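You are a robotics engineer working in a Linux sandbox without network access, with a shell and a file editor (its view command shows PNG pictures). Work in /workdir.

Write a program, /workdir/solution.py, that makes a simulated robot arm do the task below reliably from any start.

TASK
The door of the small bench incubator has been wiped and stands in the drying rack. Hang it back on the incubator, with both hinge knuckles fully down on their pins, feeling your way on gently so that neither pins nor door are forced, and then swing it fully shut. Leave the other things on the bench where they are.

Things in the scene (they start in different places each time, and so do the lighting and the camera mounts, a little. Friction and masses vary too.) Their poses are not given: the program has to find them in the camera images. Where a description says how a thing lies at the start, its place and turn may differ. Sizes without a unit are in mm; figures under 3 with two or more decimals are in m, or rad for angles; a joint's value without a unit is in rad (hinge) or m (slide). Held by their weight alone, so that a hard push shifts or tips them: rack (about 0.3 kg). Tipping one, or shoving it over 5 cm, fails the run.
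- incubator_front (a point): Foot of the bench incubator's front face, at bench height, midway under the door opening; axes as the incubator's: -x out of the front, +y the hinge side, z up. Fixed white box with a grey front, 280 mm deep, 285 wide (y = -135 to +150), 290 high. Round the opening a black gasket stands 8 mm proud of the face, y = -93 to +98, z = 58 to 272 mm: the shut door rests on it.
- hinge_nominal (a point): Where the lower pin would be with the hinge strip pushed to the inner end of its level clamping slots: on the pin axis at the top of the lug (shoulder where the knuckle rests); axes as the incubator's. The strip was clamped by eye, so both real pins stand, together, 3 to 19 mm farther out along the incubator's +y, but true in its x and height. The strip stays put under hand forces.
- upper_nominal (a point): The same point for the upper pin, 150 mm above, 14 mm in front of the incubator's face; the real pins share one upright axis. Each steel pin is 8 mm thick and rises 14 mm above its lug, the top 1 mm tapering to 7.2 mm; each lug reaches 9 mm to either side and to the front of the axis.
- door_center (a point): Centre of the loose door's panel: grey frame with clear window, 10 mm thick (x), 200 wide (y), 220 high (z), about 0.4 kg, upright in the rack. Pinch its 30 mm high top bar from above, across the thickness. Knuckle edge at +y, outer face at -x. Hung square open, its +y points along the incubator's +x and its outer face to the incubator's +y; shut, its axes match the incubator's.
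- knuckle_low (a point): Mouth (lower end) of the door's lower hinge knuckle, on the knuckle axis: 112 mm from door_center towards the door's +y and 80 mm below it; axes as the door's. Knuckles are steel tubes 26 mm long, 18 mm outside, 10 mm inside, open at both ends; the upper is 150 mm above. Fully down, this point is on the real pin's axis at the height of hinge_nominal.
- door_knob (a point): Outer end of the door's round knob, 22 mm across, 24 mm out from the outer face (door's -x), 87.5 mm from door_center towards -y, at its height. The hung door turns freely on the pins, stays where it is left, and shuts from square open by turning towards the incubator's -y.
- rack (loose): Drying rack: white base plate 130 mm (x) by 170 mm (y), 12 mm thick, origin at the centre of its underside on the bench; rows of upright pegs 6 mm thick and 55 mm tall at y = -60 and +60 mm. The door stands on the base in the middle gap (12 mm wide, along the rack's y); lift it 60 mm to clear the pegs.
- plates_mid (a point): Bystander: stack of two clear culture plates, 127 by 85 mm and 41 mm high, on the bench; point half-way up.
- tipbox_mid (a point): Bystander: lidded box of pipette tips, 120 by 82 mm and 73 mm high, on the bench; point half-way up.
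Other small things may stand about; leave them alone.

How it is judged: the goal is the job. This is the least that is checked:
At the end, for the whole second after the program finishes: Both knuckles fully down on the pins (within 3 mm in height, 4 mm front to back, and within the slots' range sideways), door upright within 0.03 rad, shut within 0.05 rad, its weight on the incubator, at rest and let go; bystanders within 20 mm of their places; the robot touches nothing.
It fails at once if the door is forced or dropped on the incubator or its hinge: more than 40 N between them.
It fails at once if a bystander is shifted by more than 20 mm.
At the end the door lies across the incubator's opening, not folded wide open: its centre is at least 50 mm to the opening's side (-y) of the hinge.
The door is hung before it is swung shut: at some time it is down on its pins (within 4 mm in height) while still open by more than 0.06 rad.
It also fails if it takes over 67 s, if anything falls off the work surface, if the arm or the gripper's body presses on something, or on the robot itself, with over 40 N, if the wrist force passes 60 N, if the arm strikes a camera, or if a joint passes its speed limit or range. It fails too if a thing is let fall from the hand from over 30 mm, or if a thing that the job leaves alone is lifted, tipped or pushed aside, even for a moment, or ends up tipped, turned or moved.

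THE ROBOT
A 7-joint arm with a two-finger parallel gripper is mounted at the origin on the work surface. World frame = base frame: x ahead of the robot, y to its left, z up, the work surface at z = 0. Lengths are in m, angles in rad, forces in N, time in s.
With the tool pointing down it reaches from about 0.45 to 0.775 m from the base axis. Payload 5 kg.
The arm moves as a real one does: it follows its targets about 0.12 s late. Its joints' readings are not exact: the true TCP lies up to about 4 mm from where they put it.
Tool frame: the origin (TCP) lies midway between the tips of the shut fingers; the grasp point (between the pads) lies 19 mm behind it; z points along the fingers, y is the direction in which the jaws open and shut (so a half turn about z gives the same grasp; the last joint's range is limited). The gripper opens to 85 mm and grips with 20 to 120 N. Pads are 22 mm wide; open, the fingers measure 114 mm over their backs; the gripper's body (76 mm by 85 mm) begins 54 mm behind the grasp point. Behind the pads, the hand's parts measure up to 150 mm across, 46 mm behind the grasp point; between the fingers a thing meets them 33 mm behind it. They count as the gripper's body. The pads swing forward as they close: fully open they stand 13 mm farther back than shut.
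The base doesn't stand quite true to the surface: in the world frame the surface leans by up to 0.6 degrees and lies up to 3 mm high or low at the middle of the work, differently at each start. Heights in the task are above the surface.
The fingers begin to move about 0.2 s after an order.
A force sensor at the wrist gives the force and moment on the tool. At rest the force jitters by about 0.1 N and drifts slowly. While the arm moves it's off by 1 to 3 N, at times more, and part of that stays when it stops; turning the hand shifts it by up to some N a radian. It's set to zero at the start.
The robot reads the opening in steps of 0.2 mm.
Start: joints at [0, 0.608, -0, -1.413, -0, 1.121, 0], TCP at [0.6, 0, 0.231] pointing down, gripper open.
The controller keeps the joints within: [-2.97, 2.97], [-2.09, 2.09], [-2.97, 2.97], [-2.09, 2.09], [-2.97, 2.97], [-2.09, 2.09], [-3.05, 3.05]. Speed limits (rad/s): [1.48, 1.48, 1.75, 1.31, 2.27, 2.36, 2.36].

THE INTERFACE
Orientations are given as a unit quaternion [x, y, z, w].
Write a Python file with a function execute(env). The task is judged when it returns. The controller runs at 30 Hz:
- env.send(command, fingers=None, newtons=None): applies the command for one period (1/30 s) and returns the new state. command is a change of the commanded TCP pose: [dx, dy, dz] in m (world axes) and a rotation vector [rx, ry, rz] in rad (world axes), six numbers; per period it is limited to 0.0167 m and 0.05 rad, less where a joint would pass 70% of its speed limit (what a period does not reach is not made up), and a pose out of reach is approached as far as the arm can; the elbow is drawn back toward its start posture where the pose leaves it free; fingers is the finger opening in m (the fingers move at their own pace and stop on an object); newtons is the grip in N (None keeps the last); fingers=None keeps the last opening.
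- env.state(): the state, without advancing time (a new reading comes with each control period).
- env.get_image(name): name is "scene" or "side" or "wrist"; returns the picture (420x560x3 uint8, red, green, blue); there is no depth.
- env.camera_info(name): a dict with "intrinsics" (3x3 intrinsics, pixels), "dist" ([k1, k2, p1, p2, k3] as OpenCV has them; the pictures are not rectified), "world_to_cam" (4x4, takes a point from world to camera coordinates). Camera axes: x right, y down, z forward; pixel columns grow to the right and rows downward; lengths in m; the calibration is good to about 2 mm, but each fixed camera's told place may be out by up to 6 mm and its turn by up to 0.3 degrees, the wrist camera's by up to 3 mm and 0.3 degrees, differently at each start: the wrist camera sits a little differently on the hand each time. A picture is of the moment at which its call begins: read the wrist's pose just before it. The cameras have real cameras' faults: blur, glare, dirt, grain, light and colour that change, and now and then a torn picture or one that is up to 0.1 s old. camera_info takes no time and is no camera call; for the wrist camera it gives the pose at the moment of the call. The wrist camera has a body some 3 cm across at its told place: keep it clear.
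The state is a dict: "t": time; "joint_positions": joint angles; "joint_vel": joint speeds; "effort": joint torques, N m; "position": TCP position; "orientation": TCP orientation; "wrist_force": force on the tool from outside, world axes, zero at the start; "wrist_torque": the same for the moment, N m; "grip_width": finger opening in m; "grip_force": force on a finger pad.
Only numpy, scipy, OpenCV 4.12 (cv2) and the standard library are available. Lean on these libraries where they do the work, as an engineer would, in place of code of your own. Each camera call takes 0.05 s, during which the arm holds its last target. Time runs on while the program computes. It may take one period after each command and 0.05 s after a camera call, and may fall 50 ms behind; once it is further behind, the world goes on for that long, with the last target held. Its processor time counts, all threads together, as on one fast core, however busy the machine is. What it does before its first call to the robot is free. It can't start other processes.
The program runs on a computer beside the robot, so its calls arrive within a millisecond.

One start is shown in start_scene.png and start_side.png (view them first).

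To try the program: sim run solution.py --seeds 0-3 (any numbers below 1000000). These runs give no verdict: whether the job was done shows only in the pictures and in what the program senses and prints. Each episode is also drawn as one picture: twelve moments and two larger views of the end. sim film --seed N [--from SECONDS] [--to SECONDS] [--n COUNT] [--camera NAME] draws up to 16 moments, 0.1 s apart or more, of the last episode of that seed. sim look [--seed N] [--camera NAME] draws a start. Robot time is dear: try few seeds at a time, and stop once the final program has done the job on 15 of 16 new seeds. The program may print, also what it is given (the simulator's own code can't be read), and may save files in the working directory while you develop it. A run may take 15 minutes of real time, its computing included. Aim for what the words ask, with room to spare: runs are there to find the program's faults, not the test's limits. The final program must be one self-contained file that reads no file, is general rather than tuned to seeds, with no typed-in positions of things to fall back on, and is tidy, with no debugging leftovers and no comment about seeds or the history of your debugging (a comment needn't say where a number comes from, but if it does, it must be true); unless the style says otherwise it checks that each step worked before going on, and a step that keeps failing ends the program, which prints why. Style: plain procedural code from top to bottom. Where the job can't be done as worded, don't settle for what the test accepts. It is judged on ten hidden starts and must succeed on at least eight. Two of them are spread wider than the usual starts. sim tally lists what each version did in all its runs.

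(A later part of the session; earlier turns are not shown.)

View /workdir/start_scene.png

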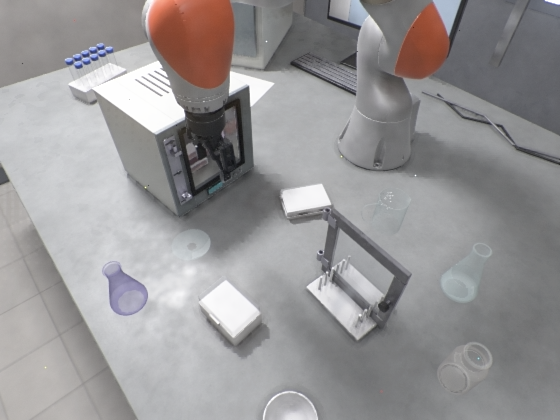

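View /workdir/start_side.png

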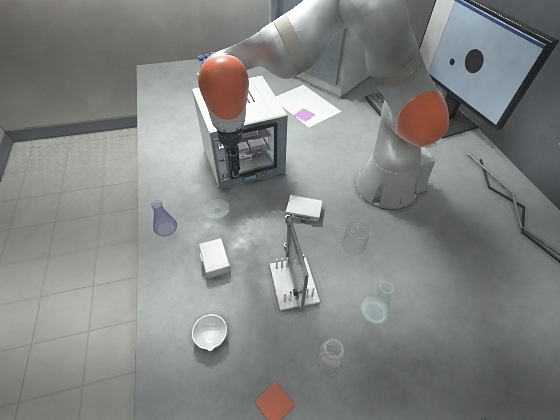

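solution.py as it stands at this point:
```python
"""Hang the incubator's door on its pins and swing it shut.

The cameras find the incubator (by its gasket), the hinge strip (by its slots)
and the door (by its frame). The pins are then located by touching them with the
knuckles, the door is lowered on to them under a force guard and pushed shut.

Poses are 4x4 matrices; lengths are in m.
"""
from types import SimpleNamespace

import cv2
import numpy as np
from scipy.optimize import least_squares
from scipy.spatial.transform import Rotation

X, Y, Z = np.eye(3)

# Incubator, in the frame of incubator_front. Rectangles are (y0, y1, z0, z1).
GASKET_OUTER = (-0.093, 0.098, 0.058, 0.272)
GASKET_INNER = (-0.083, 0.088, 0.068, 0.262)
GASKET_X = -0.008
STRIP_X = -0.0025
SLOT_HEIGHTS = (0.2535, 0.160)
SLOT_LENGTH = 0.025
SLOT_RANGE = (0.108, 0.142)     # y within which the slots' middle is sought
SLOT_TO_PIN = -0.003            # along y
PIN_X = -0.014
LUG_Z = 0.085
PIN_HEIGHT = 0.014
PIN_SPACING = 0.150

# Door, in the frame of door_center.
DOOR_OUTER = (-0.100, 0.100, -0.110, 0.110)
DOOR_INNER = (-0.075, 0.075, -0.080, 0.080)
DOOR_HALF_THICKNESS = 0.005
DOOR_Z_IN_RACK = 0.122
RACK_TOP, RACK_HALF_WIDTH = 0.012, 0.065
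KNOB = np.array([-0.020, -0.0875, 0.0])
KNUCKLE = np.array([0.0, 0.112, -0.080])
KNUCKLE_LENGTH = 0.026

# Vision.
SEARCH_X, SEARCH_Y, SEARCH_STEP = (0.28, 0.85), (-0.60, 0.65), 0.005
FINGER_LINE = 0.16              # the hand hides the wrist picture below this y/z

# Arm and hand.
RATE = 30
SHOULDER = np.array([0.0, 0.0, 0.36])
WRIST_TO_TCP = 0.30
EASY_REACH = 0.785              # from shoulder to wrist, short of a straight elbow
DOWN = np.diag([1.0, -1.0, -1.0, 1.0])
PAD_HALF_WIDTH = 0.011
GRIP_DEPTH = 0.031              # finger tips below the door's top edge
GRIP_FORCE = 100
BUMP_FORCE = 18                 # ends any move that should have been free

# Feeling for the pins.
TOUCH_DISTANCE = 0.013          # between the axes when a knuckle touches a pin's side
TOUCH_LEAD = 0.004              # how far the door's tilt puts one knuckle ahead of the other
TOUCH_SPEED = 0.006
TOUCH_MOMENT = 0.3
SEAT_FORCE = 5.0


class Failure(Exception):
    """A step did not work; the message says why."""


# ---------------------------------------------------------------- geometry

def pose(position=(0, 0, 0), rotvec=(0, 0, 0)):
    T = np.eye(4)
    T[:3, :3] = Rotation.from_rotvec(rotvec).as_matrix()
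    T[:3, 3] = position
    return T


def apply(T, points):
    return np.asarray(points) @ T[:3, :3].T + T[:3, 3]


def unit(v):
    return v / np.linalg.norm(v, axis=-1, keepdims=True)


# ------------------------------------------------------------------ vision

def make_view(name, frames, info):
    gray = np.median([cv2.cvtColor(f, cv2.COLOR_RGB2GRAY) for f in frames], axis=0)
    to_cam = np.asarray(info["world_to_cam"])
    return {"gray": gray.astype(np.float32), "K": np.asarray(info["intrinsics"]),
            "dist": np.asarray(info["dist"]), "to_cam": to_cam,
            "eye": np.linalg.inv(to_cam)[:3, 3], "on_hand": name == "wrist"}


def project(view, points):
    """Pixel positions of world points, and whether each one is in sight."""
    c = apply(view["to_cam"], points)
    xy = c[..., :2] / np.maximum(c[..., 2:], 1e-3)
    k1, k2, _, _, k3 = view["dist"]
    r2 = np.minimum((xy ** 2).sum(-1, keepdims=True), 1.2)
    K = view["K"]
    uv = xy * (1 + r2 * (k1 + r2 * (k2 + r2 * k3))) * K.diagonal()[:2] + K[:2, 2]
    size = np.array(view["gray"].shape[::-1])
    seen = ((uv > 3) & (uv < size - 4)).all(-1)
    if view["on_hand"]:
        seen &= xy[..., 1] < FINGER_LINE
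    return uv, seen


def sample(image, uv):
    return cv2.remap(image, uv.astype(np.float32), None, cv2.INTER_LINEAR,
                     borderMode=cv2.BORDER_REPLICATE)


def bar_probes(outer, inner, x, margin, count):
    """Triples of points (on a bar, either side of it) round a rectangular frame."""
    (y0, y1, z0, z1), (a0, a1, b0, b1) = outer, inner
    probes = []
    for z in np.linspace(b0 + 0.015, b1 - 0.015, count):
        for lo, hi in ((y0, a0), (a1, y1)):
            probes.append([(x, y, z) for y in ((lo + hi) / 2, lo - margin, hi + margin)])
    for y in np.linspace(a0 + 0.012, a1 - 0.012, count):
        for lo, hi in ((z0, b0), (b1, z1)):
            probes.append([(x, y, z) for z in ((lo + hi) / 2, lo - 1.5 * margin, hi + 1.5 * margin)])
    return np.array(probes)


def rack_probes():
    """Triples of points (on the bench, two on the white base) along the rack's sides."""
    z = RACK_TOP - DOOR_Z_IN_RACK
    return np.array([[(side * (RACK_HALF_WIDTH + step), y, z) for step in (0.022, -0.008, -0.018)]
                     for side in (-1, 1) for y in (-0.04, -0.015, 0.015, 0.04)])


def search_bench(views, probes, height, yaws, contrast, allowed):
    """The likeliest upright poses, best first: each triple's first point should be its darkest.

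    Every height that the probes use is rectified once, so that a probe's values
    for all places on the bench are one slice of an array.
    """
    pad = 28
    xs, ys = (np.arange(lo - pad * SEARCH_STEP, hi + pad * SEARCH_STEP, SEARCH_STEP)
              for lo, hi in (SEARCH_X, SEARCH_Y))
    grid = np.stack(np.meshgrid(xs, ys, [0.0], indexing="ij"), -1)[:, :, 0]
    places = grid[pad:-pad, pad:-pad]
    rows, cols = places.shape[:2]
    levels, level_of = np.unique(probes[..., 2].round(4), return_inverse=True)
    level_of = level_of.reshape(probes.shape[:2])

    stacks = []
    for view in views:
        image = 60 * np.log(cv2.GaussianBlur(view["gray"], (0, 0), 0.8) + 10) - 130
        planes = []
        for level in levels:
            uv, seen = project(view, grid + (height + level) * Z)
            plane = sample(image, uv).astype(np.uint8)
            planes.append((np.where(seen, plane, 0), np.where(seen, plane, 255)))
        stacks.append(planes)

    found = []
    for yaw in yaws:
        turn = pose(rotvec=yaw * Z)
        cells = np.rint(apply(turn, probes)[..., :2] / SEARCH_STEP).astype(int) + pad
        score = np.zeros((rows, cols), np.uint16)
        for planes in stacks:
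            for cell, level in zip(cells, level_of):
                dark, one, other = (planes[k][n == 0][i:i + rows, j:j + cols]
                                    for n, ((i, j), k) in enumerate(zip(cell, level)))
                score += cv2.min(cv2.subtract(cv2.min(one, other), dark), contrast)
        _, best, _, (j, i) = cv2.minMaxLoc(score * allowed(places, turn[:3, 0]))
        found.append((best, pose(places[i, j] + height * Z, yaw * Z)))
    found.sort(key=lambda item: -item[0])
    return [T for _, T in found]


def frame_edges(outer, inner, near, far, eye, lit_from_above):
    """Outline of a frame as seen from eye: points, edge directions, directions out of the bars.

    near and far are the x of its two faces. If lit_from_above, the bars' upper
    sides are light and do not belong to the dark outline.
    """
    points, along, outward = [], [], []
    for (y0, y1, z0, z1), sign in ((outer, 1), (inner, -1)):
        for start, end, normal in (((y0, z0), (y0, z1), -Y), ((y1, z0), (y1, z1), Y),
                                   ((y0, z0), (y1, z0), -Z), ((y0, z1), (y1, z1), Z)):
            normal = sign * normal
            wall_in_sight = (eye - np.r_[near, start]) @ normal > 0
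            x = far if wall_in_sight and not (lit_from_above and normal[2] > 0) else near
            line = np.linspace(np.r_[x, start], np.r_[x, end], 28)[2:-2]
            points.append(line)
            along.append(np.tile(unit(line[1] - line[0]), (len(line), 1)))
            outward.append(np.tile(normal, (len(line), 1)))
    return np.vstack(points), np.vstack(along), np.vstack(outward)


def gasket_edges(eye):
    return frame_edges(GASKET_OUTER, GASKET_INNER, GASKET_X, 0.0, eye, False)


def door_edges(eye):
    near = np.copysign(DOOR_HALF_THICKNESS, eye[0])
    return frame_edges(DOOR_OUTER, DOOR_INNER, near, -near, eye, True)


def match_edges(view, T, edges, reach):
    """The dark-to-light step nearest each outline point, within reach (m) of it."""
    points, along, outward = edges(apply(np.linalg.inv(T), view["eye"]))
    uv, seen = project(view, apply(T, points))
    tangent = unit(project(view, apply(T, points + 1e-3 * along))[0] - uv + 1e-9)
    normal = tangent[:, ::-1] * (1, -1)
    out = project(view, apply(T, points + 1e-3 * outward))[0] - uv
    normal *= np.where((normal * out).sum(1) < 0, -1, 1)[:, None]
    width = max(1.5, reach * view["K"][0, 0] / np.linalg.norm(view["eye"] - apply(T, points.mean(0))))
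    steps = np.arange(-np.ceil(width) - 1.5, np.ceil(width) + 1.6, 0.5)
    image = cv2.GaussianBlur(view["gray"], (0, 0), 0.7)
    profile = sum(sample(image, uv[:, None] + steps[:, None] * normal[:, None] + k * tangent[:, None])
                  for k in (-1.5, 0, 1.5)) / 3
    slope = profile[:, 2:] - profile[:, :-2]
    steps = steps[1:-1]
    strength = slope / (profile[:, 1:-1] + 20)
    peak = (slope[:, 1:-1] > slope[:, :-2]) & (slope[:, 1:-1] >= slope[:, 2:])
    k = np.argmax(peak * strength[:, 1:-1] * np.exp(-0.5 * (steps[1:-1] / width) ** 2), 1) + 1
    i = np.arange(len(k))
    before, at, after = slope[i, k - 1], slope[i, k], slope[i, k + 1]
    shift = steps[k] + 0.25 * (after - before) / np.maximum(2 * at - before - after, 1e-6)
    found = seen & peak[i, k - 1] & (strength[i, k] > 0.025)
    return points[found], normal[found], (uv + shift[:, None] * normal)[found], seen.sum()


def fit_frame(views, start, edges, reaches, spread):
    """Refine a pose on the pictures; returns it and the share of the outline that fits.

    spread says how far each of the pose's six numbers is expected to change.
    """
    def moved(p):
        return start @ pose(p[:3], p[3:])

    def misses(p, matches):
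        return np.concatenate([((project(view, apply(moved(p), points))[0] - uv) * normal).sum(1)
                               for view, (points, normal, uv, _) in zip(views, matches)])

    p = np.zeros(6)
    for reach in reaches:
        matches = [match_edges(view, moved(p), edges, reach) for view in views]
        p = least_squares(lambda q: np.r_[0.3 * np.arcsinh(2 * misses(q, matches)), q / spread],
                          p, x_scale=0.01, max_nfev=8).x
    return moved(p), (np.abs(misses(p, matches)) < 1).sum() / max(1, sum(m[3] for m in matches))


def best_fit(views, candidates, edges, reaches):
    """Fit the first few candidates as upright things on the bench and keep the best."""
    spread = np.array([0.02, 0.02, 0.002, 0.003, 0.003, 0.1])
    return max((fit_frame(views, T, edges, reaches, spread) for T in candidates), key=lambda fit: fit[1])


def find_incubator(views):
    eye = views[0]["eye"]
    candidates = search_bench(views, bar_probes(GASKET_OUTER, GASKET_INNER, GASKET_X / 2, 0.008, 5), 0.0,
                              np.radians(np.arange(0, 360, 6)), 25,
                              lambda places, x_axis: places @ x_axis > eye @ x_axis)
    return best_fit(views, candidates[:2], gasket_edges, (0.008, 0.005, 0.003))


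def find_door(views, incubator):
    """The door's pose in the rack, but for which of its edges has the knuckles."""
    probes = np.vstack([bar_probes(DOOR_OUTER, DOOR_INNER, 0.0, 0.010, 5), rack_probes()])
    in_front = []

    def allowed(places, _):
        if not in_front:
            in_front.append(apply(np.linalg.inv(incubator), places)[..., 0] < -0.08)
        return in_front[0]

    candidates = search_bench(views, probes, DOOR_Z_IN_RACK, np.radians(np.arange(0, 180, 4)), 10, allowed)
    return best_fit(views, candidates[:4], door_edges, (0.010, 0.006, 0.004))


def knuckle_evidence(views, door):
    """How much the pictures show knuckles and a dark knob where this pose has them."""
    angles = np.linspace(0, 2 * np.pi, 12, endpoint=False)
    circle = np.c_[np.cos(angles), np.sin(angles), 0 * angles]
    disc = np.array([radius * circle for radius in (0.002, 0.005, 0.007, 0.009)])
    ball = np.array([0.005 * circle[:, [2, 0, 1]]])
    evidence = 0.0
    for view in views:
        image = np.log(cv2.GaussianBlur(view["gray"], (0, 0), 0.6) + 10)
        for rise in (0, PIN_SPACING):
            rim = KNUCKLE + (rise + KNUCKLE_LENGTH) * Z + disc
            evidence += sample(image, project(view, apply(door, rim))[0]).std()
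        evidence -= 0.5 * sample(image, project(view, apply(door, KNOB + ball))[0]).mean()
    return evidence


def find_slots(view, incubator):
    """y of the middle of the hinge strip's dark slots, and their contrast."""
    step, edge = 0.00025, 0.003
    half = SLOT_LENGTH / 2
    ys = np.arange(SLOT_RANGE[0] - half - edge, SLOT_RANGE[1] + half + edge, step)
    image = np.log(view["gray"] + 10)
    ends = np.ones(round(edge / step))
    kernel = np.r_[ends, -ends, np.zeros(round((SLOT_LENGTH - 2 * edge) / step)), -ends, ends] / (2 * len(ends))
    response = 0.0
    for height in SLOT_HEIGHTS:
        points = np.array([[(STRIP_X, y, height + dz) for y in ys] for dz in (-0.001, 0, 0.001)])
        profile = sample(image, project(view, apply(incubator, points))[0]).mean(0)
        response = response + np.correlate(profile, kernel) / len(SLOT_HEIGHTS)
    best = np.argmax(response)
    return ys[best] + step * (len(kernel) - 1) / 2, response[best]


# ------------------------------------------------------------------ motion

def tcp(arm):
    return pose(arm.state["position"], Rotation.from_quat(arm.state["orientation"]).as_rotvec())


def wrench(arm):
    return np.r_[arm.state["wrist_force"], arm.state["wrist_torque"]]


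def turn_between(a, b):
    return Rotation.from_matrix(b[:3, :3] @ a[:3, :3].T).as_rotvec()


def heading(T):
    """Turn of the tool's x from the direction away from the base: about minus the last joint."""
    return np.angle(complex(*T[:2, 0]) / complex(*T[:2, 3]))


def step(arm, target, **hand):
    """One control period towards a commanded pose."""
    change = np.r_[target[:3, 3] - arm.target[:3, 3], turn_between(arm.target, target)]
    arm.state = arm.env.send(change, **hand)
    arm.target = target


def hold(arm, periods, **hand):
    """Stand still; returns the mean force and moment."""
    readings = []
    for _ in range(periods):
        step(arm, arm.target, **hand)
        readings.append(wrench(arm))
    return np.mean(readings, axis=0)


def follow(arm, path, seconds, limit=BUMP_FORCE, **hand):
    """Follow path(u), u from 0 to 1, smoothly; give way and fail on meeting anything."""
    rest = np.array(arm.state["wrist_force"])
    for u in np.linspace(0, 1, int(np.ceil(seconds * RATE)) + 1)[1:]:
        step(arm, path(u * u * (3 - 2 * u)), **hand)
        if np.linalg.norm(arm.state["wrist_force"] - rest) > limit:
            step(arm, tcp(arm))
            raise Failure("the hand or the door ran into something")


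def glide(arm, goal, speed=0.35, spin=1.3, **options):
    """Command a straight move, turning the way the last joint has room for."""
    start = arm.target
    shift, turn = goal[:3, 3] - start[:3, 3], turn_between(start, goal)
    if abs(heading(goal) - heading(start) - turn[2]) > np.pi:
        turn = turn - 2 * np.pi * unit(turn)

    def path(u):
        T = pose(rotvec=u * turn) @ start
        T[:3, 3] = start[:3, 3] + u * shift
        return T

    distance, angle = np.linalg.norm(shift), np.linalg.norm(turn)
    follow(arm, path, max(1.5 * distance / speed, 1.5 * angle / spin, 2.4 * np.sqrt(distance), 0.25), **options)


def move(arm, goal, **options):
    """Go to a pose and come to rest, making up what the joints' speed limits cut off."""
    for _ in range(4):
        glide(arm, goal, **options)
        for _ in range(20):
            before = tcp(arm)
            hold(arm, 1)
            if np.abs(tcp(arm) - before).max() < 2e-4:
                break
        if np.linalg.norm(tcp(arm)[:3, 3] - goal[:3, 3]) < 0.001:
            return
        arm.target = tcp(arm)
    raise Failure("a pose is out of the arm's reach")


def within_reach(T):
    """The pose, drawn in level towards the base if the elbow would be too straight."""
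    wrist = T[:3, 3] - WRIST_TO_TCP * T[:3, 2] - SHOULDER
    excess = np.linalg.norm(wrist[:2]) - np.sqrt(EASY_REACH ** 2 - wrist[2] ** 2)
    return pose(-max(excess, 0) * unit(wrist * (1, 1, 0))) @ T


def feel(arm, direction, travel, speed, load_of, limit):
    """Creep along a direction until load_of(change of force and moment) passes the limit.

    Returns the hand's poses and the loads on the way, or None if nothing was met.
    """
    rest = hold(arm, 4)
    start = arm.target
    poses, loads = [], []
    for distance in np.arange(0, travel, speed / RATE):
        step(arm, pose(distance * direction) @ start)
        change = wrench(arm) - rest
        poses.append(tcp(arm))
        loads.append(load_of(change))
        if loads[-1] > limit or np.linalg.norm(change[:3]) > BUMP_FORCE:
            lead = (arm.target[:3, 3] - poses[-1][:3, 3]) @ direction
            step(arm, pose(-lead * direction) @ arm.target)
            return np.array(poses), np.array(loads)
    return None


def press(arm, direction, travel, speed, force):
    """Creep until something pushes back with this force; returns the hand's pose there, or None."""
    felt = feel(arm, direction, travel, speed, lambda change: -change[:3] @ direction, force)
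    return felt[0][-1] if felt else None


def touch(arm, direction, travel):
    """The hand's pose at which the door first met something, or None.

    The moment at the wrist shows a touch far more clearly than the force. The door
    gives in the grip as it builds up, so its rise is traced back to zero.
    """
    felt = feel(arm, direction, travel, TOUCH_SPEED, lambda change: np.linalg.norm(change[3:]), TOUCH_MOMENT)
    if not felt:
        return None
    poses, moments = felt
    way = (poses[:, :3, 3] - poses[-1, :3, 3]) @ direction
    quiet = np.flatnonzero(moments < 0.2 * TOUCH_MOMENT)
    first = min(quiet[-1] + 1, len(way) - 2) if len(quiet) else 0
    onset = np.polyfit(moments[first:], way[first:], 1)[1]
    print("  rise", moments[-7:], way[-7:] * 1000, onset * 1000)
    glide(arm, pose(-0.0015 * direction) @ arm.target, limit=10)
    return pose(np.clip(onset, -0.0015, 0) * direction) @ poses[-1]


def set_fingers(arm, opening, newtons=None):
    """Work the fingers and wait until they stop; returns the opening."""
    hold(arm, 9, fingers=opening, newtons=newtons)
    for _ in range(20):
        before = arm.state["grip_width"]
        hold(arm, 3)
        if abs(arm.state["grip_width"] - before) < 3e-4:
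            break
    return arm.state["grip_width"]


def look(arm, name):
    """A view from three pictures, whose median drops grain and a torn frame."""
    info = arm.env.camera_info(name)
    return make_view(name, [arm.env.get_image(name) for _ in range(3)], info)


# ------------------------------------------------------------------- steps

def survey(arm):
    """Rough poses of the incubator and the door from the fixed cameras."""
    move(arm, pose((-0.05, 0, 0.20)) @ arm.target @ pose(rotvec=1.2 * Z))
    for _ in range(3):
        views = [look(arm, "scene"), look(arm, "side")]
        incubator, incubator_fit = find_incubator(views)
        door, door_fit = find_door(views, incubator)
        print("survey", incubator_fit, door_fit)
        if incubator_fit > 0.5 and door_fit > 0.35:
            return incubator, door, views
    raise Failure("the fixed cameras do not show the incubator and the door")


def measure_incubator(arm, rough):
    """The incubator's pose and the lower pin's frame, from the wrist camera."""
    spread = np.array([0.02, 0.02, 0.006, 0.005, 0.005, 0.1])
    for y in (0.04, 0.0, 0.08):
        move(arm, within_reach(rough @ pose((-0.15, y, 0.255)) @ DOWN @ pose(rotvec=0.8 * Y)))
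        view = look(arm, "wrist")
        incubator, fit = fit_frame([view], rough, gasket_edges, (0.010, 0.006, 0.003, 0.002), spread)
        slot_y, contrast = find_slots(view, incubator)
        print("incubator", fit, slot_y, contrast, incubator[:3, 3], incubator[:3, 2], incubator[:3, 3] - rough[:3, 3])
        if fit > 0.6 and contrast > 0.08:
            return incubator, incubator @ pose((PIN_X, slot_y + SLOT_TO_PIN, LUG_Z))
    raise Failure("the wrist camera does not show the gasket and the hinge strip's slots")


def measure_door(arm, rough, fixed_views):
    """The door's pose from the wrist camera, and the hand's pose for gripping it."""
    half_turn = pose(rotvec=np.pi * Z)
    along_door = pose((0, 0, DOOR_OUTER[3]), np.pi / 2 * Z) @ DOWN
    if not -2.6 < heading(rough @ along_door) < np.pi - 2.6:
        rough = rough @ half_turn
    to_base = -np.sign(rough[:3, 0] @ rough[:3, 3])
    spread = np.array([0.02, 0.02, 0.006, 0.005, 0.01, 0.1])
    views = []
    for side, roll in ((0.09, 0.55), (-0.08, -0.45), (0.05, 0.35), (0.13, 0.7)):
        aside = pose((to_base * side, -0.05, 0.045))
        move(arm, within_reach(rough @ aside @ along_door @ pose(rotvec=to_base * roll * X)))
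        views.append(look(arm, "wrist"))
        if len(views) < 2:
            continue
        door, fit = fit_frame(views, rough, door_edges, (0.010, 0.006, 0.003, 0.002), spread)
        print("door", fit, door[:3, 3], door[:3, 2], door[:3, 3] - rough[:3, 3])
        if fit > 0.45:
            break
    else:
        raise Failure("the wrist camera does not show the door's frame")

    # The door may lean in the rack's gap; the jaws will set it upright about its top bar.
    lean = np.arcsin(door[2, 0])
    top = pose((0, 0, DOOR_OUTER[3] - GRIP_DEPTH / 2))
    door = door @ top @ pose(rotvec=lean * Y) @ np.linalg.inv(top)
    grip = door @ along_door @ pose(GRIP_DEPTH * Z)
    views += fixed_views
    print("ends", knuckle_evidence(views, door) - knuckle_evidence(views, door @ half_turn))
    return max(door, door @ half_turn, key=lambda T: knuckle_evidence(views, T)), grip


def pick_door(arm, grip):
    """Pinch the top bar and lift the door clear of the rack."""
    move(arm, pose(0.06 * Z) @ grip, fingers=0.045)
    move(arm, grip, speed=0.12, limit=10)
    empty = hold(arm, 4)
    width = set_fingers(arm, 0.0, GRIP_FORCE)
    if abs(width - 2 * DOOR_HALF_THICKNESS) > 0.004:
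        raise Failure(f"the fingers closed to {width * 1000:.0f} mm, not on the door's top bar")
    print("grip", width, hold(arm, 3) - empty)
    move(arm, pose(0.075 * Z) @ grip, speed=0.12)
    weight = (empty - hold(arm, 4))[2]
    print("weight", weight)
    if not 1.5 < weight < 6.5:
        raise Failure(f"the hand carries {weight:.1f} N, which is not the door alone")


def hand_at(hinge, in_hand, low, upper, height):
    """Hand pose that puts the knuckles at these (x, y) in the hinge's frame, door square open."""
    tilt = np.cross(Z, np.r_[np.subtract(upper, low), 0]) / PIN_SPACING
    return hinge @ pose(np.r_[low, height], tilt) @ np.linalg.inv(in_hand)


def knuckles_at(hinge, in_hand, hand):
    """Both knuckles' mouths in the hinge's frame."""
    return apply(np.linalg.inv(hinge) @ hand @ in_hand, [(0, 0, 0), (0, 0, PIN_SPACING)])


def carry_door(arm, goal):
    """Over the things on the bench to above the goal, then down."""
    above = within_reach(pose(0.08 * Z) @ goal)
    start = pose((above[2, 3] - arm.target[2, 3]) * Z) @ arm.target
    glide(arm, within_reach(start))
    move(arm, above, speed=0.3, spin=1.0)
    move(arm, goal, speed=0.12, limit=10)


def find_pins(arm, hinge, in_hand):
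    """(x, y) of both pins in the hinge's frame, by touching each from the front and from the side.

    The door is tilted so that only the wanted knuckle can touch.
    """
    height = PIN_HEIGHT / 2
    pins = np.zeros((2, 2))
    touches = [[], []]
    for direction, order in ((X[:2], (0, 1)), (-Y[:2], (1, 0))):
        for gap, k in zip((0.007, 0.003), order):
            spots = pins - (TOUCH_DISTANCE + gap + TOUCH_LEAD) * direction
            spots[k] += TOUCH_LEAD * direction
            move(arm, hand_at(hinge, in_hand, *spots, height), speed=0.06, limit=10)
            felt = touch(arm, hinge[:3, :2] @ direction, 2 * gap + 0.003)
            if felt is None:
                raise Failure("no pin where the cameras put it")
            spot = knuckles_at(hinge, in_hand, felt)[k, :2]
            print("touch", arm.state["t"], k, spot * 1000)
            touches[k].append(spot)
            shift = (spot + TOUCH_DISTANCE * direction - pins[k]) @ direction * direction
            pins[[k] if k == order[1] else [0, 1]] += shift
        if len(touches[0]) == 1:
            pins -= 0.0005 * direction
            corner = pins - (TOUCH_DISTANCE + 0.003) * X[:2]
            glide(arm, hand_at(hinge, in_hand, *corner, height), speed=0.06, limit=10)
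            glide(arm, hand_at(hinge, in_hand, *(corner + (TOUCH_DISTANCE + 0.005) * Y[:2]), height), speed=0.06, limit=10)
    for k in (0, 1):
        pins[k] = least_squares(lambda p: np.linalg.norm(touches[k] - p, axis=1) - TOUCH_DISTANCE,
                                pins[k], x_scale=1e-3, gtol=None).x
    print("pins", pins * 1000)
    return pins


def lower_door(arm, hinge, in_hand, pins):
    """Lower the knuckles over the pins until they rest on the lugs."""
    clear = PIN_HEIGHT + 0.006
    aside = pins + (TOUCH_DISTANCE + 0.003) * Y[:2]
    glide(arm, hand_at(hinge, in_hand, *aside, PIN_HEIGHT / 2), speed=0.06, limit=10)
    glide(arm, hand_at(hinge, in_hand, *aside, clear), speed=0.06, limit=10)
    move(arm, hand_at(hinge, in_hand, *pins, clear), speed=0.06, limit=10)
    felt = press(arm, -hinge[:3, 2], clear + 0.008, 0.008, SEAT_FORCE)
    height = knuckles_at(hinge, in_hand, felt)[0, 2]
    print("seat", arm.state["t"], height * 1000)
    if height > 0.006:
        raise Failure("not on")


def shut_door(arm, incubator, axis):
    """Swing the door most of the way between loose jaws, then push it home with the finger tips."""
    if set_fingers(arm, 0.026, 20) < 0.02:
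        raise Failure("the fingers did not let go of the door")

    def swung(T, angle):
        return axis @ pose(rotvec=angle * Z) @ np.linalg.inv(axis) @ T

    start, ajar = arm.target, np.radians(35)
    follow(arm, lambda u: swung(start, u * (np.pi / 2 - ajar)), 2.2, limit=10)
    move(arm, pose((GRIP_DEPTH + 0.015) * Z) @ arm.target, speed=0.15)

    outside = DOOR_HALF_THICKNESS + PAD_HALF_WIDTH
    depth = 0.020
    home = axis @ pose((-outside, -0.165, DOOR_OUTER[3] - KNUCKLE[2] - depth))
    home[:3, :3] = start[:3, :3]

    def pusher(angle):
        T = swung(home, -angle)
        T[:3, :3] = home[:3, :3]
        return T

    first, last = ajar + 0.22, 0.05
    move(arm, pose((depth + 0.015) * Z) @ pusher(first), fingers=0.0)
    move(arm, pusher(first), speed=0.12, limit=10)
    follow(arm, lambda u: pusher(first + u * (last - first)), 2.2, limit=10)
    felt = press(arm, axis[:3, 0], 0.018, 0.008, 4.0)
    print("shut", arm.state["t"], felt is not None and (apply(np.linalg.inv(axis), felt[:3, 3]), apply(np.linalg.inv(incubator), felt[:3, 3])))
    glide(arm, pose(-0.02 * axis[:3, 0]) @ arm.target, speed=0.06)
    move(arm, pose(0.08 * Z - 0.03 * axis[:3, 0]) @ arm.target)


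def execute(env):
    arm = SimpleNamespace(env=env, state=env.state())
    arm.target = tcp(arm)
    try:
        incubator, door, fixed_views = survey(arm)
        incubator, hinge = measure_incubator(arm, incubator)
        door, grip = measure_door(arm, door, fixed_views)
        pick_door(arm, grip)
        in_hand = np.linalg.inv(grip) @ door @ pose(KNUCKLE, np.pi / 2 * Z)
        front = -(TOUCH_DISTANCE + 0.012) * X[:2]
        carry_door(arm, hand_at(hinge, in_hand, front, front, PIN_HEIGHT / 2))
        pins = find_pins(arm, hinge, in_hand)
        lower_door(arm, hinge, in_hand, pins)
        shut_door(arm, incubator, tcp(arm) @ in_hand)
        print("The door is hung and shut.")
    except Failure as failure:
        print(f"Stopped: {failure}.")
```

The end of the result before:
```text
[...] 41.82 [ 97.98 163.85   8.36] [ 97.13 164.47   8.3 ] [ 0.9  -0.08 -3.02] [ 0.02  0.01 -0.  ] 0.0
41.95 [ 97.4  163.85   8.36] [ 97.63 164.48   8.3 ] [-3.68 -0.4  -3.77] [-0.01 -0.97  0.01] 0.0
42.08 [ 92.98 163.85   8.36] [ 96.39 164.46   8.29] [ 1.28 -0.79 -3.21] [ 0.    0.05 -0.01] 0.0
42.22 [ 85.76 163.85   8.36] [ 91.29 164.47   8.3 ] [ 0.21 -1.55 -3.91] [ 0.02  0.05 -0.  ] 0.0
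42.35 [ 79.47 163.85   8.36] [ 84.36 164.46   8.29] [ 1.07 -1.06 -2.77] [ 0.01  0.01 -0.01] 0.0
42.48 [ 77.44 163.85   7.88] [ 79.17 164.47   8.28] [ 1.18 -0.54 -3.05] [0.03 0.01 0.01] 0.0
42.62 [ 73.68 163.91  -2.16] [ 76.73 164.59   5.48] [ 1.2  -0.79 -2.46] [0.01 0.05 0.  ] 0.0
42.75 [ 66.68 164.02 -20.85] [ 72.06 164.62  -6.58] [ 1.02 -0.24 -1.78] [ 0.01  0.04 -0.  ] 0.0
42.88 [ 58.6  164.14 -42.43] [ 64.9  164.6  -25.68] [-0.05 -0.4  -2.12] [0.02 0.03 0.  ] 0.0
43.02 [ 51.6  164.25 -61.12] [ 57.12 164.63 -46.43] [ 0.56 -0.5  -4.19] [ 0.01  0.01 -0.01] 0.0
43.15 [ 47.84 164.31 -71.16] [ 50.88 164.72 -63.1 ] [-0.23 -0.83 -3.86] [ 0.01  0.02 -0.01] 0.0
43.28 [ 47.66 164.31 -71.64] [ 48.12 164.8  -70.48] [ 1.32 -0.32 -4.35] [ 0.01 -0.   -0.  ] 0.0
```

```bash
cd /workdir; python3 - <<'E'
s=open('solution.py').read()
s=s.replace("EASY_REACH = 0.785              # from shoulder to wrist, short of a straight elbow","EASY_REACH = (0.45, 0.785)      # shoulder to wrist, the elbow neither folded nor straight")
a=s.index("def within_reach(");b=s.index("def feel(")
s=s[:a]+'''def within_reach(T):
    """The pose, shifted level towards or away from the base as far as the elbow needs."""
    wrist = T[:3, 3] - WRIST_TO_TCP * T[:3, 2] - SHOULDER
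    radius = np.linalg.norm(wrist[:2])
    least, most = np.sqrt(np.maximum(np.square(EASY_REACH) - wrist[2] ** 2, 0))
    return pose((np.clip(radius, least, most) - radius) * unit(wrist * (1, 1, 0))) @ T


'''+s[b:]
s=s.replace('''    info = arm.env.camera_info(name)
    return make_view(name, [arm.env.get_image(name) for _ in range(3)], info)''','''    frames = [arm.env.get_image(name) for _ in range(3)]
    return make_view(name, frames, arm.env.camera_info(name))''')
s=s.replace('''    print("  rise", moments[-7:], way[-7:] * 1000, onset * 1000)\n''','''    print("  rise", moments[-5:], round(onset * 1000, 2))  #DBG\n''')
s=s.replace('''    eye = views[0]["eye"]
    candidates''','''    """The incubator's pose, its front facing the cameras, and how well it fits."""
    eye = views[0]["eye"]
    candidates''')
s=s.replace('''    in_front = []

    def allowed(places, _):
        if not in_front:
            in_front.append(apply(np.linalg.inv(incubator), places)[..., 0] < -0.08)
        return in_front[0]

    candidates = search_bench(views, probes, DOOR_Z_IN_RACK, np.radians(np.arange(0, 180, 4)), 10, allowed)
''','''    inward = incubator[:3, 0]
    candidates = search_bench(views, probes, DOOR_Z_IN_RACK, np.radians(np.arange(0, 180, 4)), 10,
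                              lambda places, _: places @ inward < incubator[:3, 3] @ inward - 0.08)
''')
s=s.replace('''

# ------------------------------------------------------------------ motion''','''

def door_angle(view, shut):
    """How far the door stands open, from the outer end of its dark knob seen from above.

    shut is the lower knuckle's frame, with the door's axes, if the door is shut.
    """
    image = np.log(view["gray"] + 10)
    end = KNOB_END - KNUCKLE
    outside, inside = (np.array([[end + (sign * x, y, 0) for y in np.linspace(-0.007, 0.007, 7)]
                                 for x in (0.001, 0.002, 0.004, 0.006)]) for sign in (-1, 1))

    def level(points, angle):
        return sample(image, project(view, apply(shut @ pose(rotvec=-angle * Z), points))[0]).mean()

    return max(np.arange(-0.03, 0.4, 0.004), key=lambda angle: level(outside, angle) - level(inside, angle))


# ------------------------------------------------------------------ motion''')
s=s.replace("KNOB = np.array([-0.020, -0.0875, 0.0])","KNOB_END = np.array([-0.029, -0.0875, 0.0])").replace("apply(door, KNOB + ball)","apply(door, KNOB_END + 0.007 * X + ball)")
s=s.replace("BUMP_FORCE = 18                 # ends any move that should have been free","BUMP_FORCE = 18                 # ends a fast move that should have been free\nGENTLY = {\"speed\": 0.08, \"limit\": 10}")
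a=s.index("def survey(")
s=s[:a]+'''def survey(arm):
    """Raise the hand out of the fixed cameras' way; rough poses of the incubator and the door."""
    move(arm, pose((-0.05, 0, 0.20)) @ arm.target @ pose(rotvec=1.2 * Z))
    for _ in range(3):
        views = [look(arm, "scene"), look(arm, "side")]
        incubator, incubator_fit = find_incubator(views)
        door, door_fit = find_door(views, incubator)
        print("survey", incubator_fit, door_fit)  #DBG
        if incubator_fit > 0.5 and door_fit > 0.35:
            return incubator, door, views
    raise Failure("the fixed cameras do not show the incubator and the door")


def measure_incubator(arm, rough):
    """The incubator's pose and the lower pin's frame, from the wrist camera."""
    spread = np.array([0.02, 0.02, 0.006, 0.005, 0.005, 0.1])
    for y in (0.04, 0.0, 0.08):
        move(arm, within_reach(rough @ pose((-0.15, y, 0.255)) @ DOWN @ pose(rotvec=0.8 * Y)))
        view = look(arm, "wrist")
        incubator, fit = fit_frame([view], rough, gasket_edges, (0.010, 0.006, 0.003, 0.002), spread)
        slot_y, contrast = find_slots(view, incubator)
        print("incubator", np.array([fit, slot_y, contrast]), incubator[:3, 3], incubator[:3, 2], incubator[:3, 3] - rough[:3, 3])  #DBG
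        if fit > 0.6 and contrast > 0.08:
            return incubator, incubator @ pose((PIN_X, slot_y + SLOT_TO_PIN, LUG_Z))
    raise Failure("the wrist camera does not show the gasket and the hinge strip's slots")


def measure_door(arm, rough, fixed_views):
    """The door's pose from the wrist camera, and the hand's pose for gripping it."""
    half_turn = pose(rotvec=np.pi * Z)
    on_top_bar = pose((0, 0, DOOR_OUTER[3]), np.pi / 2 * Z) @ DOWN
    if not -MAX_HEADING < heading(rough @ on_top_bar) < np.pi - MAX_HEADING:
        rough = rough @ half_turn

    # Look at the frame's face from beside it, from where the arm reaches best.
    stands = [rough @ pose((side, -0.05, 0.045)) @ on_top_bar @ pose(rotvec=2 * side * X)
              for side in (0.12, -0.12, 0.07, -0.07)]
    stands.sort(key=lambda T: max(np.linalg.norm(within_reach(T) - T), 0.03))
    spread = np.array([0.02, 0.02, 0.006, 0.005, 0.01, 0.1])
    views = []
    for stand in stands:
        move(arm, within_reach(stand))
        views.append(look(arm, "wrist"))
        if len(views) > 1:
            door, fit = fit_frame(views, rough, door_edges, (0.010, 0.006, 0.003, 0.002), spread)
            print("door", round(fit, 2), door[:3, 3], door[:3, 2], door[:3, 3] - rough[:3, 3])  #DBG
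            if fit > 0.4:
                break
    else:
        raise Failure("the wrist camera does not show the door's frame")

    # The door may lean in the rack's gap; the jaws will set it upright about its top bar.
    bar = pose((0, 0, DOOR_OUTER[3] - GRIP_DEPTH / 2))
    door = door @ bar @ pose(rotvec=np.arcsin(door[2, 0]) * Y) @ np.linalg.inv(bar)
    grip = door @ on_top_bar @ pose(GRIP_DEPTH * Z)
    print("ends", knuckle_evidence(views + fixed_views, door) - knuckle_evidence(views + fixed_views, door @ half_turn), heading(grip))  #DBG
    return max(door, door @ half_turn, key=lambda T: knuckle_evidence(views + fixed_views, T)), grip


def pick_door(arm, grip):
    """Pinch the top bar and lift the door clear of the rack."""
    move(arm, pose(0.06 * Z) @ grip, fingers=0.045)
    move(arm, grip, speed=0.12, limit=10)
    empty = hold(arm, 4)
    width = set_fingers(arm, 0.0, GRIP_FORCE)
    if abs(width - 2 * DOOR_HALF_THICKNESS) > 0.005:
        raise Failure(f"the fingers closed to {width * 1000:.0f} mm, not on the door's top bar")
    print("grip", width, wrench(arm) - empty)  #DBG
    move(arm, pose(0.075 * Z) @ grip, speed=0.12)
    weight = (empty - hold(arm, 4))[2]
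    print("weight", weight)  #DBG
    if not 1.0 < weight < 8.0:
        raise Failure(f"the hand carries {weight:.1f} N, which is not the door's weight")


def hand_at(hang, spots, height):
    """Hand pose that puts the lower and upper knuckle at two (x, y) in the hinge's frame."""
    tilt = np.cross(Z, np.r_[spots[1] - spots[0], 0]) / PIN_SPACING
    return hang.hinge @ pose(np.r_[spots[0], height], tilt) @ np.linalg.inv(hang.in_hand)


def knuckles_at(hang, hand):
    """Both knuckles' mouths in the hinge's frame."""
    return apply(np.linalg.inv(hang.hinge) @ hand @ hang.in_hand, [(0, 0, 0), (0, 0, PIN_SPACING)])


def carry_door(arm, goal):
    """Over the things on the bench to above the goal, then down."""
    above = within_reach(pose(0.08 * Z) @ goal)
    glide(arm, within_reach(pose((above[2, 3] - arm.target[2, 3]) * Z) @ arm.target))
    move(arm, above, speed=0.3, spin=1.0)
    move(arm, goal, speed=0.12, limit=10)


def touch_pins(arm, hang, pins, direction, order, gap):
    """Touch each pin with the side of its knuckle, the door tilted so that only that one can touch.

    Returns where the two knuckles were, and the pins' places corrected along the direction.
    """
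    pins = pins.copy()
    touched = np.zeros((2, 2))
    for k, corrects in zip(order, ([0, 1], [order[1]])):
        spots = pins - (TOUCH_DISTANCE + gap + TOUCH_LEAD) * direction
        spots[k] += TOUCH_LEAD * direction
        move(arm, hand_at(hang, spots, TOUCH_HEIGHT), **GENTLY)
        hand = touch(arm, hang.hinge[:3, :2] @ direction, 2 * gap + 0.003)
        if hand is None:
            raise Failure("there is no pin where the camera put it")
        touched[k] = knuckles_at(hang, hand)[k, :2]
        pins[corrects] += ((touched[k] - pins[k]) @ direction + TOUCH_DISTANCE) * direction
        gap = 0.003
    return touched, pins


def find_pins(arm, hang, pins, gap):
    """(x, y) of both pins in the hinge's frame, by touch from the front and from the outer side.

    pins is the guess so far, good to within gap. Ends with the knuckles beside the pins.
    """
    front, side = -X[:2], Y[:2]
    from_front, pins = touch_pins(arm, hang, pins, -front, (0, 1), gap)
    pins = pins + 0.001 * front     # keeps the knuckles off the hinge strip
    for offset in ((TOUCH_DISTANCE + 0.003) * front, TOUCH_DISTANCE * (front + side) + gap * side):
        glide(arm, hand_at(hang, pins + offset, TOUCH_HEIGHT), **GENTLY)
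    from_side, pins = touch_pins(arm, hang, pins, -side, (1, 0), gap)
    touches = np.array([from_front, from_side])
    return least_squares(lambda p: (np.linalg.norm(touches - p.reshape(2, 2), axis=2) / TOUCH_DISTANCE - 1).ravel(),
                         pins.ravel(), x_scale=1e-3).x.reshape(2, 2)


def hang_door(arm, hang):
    """Feel for the pins and lower the knuckles over them until they rest on the lugs."""
    clear = PIN_HEIGHT + 0.006
    pins = np.zeros((2, 2))
    in_front = -(TOUCH_DISTANCE + 0.012) * X[:2]
    carry_door(arm, hand_at(hang, pins + in_front, TOUCH_HEIGHT))
    for gap in (0.007, 0.003):
        pins = find_pins(arm, hang, pins, gap)
        print("pins", round(arm.state["t"], 1), pins.ravel() * 1000)  #DBG
        for height in (TOUCH_HEIGHT, clear):
            glide(arm, hand_at(hang, pins + (TOUCH_DISTANCE + 0.003) * Y[:2], height), **GENTLY)
        move(arm, hand_at(hang, pins, clear), **GENTLY)
        hand = press(arm, -hang.hinge[:3, 2], clear + 0.008, 0.008, SEAT_FORCE)
        if hand is None:
            raise Failure("the knuckles went down past the lugs")
        height = knuckles_at(hang, hand)[0, 2]
        print("seat", round(arm.state["t"], 1), height * 1000)  #DBG
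        if height < 0.006:
            return
        print(f"The door stopped {height * 1000:.0f} mm above the lugs; backing off.")
        for spots, height in ((pins, clear), (pins + in_front, clear), (pins + in_front, TOUCH_HEIGHT)):
            move(arm, hand_at(hang, spots, height), **GENTLY)
    raise Failure("the knuckles do not go down on the pins")


def swung(axis, T, angle):
    """A pose turned about the hinge; a positive angle shuts the door."""
    return axis @ pose(rotvec=angle * Z) @ np.linalg.inv(axis) @ T


def swing_ajar(arm, axis):
    """Let go, swing the door most of the way between the loose jaws, and lift the hand off it."""
    if set_fingers(arm, 0.026, 20) < 0.02:
        raise Failure("the fingers did not let go of the door")
    start = arm.target
    follow(arm, lambda u: swung(axis, start, u * (np.pi / 2 - AJAR)), 2.2, limit=10)
    move(arm, pose((GRIP_DEPTH + 0.015) * Z) @ arm.target, speed=0.15)


def push_shut(arm, axis, hand_axes):
    """Push the door on to its gasket with the shut finger tips and see that it stays there."""
    inward, depth = axis[:3, 0], 0.020
    home = axis @ pose((-DOOR_HALF_THICKNESS - PAD_HALF_WIDTH, -0.165, DOOR_OUTER[3] - KNUCKLE[2] - depth))

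    def pusher(angle):
        T = swung(axis, home, -angle)
        T[:3, :3] = hand_axes
        return T

    angle = AJAR
    for _ in range(2):
        first, last = angle + 0.22, 0.05
        move(arm, pose((depth + 0.015) * Z) @ pusher(first), fingers=0.0)
        move(arm, pusher(first), speed=0.12, limit=10)
        follow(arm, lambda u: pusher(first + u * (last - first)), 1.0 + 2 * (first - last), limit=10)
        hand = press(arm, inward, 0.020, 0.008, 3.0)
        if hand is None or (home[:3, 3] - hand[:3, 3]) @ inward > 0.007:
            raise Failure("the door did not meet its gasket")
        glide(arm, pose(-0.003 * inward) @ arm.target, speed=0.01)
        glide(arm, pose(-0.012 * inward) @ arm.target, **GENTLY)
        glide(arm, pose((depth + 0.04) * Z) @ arm.target)

        eye = np.linalg.inv(arm.env.camera_info("wrist")["world_to_cam"])[:3, 3]
        move(arm, within_reach(pose((apply(axis, KNOB_END - KNUCKLE) - eye) * (1, 1, 0)) @ arm.target))
        angle = door_angle(look(arm, "wrist"), axis)
        print("shut", round(arm.state["t"], 1), (home[:3, 3] - hand[:3, 3]) @ inward * 1000, angle)  #DBG
        if angle < 0.035:
            return
    raise Failure("the door does not stay shut")


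def execute(env):
    arm = SimpleNamespace(env=env, state=env.state())
    arm.target = tcp(arm)
    try:
        incubator, door, fixed_views = survey(arm)
        hinge = measure_incubator(arm, incubator)
        door, grip = measure_door(arm, door, fixed_views)
        pick_door(arm, grip)

        # The lower knuckle in the hand, with the axes the hinge has when the door is square open.
        hang = SimpleNamespace(hinge=hinge, in_hand=np.linalg.inv(grip) @ door @ pose(KNUCKLE, np.pi / 2 * Z))
        hang_door(arm, hang)

        seated = tcp(arm)
        axis = seated @ hang.in_hand
        swing_ajar(arm, axis)
        push_shut(arm, axis, seated[:3, :3])
        print("The door is hung and shut.")
    except Failure as failure:
        print(f"Stopped: {failure}.")
'''
s=s.replace('''    """The incubator's pose and the lower pin's frame, from the wrist camera."""''','''    """The lower pin's frame (on its lug, with the incubator's axes), from the wrist camera."""''').replace("return incubator, incubator @ pose((PIN_X","return incubator @ pose((PIN_X").replace("measure_incubator","measure_hinge")
s=s.replace("PAD_HALF_WIDTH = 0.011\n","MAX_HEADING = 2.6               # leaves the last joint room\nPAD_HALF_WIDTH = 0.011\n")
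s=s.replace("TOUCH_SPEED = 0.006\n","TOUCH_HEIGHT = PIN_HEIGHT / 2\nTOUCH_SPEED = 0.006\n").replace("SEAT_FORCE = 5.0\n","SEAT_FORCE = 5.0\n\nAJAR = np.radians(35)           # the jaws bring the door this far; a finger tip push does the rest\n")
open('work.py','w').write(s)
E
cat > mk.sh <<'E'
grep -v '#DBG' work.py > solution.py; cat work.py wrap.txt > devrun.py
E
sh mk.sh; sim run devrun.py --seeds 1-4
```

```text
seed 1: ran (42.58 s, 0.96 s of it while the program computed)
  peaks (forces smoothed over 0.04 s; joint_speed as a share of its limit): {'wrist_N': 11.62, 'joint_speed': 0.7}
  printed:
    survey 0.8984375 0.6666666666666666
    incubator [0.9271 0.1181 0.2594] [ 0.5044 -0.1138 -0.0018] [ 0.0048 -0.0009  1.    ] [-0.0008  0.0006  0.0014]
    door 0.64 [0.4477 0.2536 0.1205] [0.0098 0.0026 0.9999] [-0.0012  0.0031  0.0006]
    ends 1.3558836 -1.7517201720407427
    grip 0.008424 [-2.514  -1.0298  8.3974 -0.3504  0.9936 -0.0011]
    weight 3.820270110469939
      rise [0.0093 0.0176 0.0827 0.1936 0.3267] -0.46
      rise [0.0119 0.0159 0.0184 0.0709 0.5305] -0.16
      rise [0.0179 0.0156 0.0337 0.1939 0.3071] -0.42
      rise [0.0125 0.1365 0.2137 0.2875 0.358 ] -0.85
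    pins 25.1 [ 0.8448 -2.6495  0.4598 -2.457 ]
    seat 29.1 -1.1082913534815053
    shut 40.9 -1.0729651983431845 0.006000000000000005
    The door is hung and shut.
    log 0.2556
seed 2: ran (42.69 s, 1.07 s of it while the program computed)
  peaks (forces smoothed over 0.04 s; joint_speed as a share of its limit): {'wrist_N': 6.31, 'joint_speed': 0.56}
  printed:
    survey 0.7890625 0.484375
    incubator [0.9375 0.1231 0.121 ] [ 0.5265 -0.1802 -0.006 ] [ 0.0006 -0.0019  1.    ] [-0.011  -0.0151 -0.0082]
    door 0.62 [0.4866 0.3797 0.1204] [ 0.0026 -0.0021  1.    ] [-0.0024 -0.0004 -0.0032]
    ends 0.7197933 -2.2142107201839547
    grip 0.008424 [-0.773  -0.2199  5.2474 -0.0899  0.2933  0.0362]
    weight 4.302439980666231
      rise [0.0174 0.0387 0.1707 0.2821 0.4026] -0.57
      rise [0.0246 0.0098 0.0228 0.0483 0.5038] -0.16
      rise [0.0074 0.0189 0.024  0.1934 0.3098] -0.44
      rise [0.0136 0.0916 0.1855 0.2623 0.3187] -0.76
    pins 25.2 [-0.5218 -1.0142 -0.3486 -0.5563]
    seat 29.0 0.7063568077117777
    shut 41.1 -2.8156080274415474 -0.0019999999999999983
    The door is hung and shut.
    log 0.2987
seed 3: ran (40.95 s, 1.27 s of it while the program computed)
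  peaks (forces smoothed over 0.04 s; joint_speed as a share of its limit): {'wrist_N': 6.57, 'joint_speed': 0.62}
  printed:
    survey 0.9296875 0.609375
    incubator [0.8542 0.1146 0.2695] [ 0.4996 -0.1859 -0.0047] [-0.0033 -0.0022  1.    ] [ 0.0001  0.0005 -0.002 ]
    door 0.69 [0.5688 0.1839 0.1192] [-0.0068 -0.0016  1.    ] [-0.0019  0.0005 -0.0029]
    ends 1.068512 -1.8014222704358553
    grip 0.008424 [-0.4391 -0.0831  5.5359 -0.0618  0.2343  0.083 ]
    weight 5.490174830817766
      rise [0.0183 0.0313 0.1522 0.2733 0.3976] -0.55
      rise [0.0154 0.015  0.019  0.1896 0.5955] -0.18
      rise [0.01   0.006  0.0256 0.2046 0.329 ] -0.42
      rise [0.0068 0.1131 0.1924 0.2749 0.3486] -0.78
    pins 23.6 [-0.833  -2.057  -0.9807 -2.2036]
    seat 27.4 0.46774355421846936
    shut 39.4 -2.07468218153945 -0.009999999999999998
    The door is hung and shut.
    log 0.2926
seed 4: ran (42.21 s, 1.79 s of it while the program computed)
  peaks (forces smoothed over 0.04 s; joint_speed as a share of its limit): {'wrist_N': 6.86, 'joint_speed': 0.55}
  printed:
    survey 0.7552083333333334 0.6458333333333334
    incubator [0.9427 0.1236 0.3269] [ 0.5559 -0.1619 -0.0009] [0.0037 0.     1.    ] [-0.0012 -0.0061 -0.0033]
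    door 0.45 [0.4912 0.3306 0.125 ] [0.0028 0.0016 1.    ] [-0.0002 -0.0026 -0.0024]
    ends 1.5640182 -1.56773940956182
    grip 0.008268 [-0.796  -0.1258  6.0241 -0.1251  0.2141 -0.0771]
    weight 5.214029603019614
      rise [0.0233 0.0205 0.0967 0.232  0.3284] -0.5
      rise [0.0038 0.0106 0.0212 0.0722 0.484 ] -0.17
      rise [0.0182 0.0159 0.1499 0.2812 0.3891] -0.53
      rise [0.0077 0.0208 0.1598 0.2458 0.3129] -0.73
    pins 25.7 [ 0.616  -2.424  -0.127  -1.6701]
    seat 29.2 3.624104709932241
    shut 40.6 2.004564930767393 0.013999999999999999
    The door is hung and shut.
    log 0.2427
seed 1 drawn, picture: /workdir/pics/film_21_1.png
seed 2 drawn, picture: /workdir/pics/film_21_2.png
seed 3 drawn, picture: /workdir/pics/film_21_3.png
seed 4 drawn, picture: /workdir/pics/film_21_4.png
4 run
```

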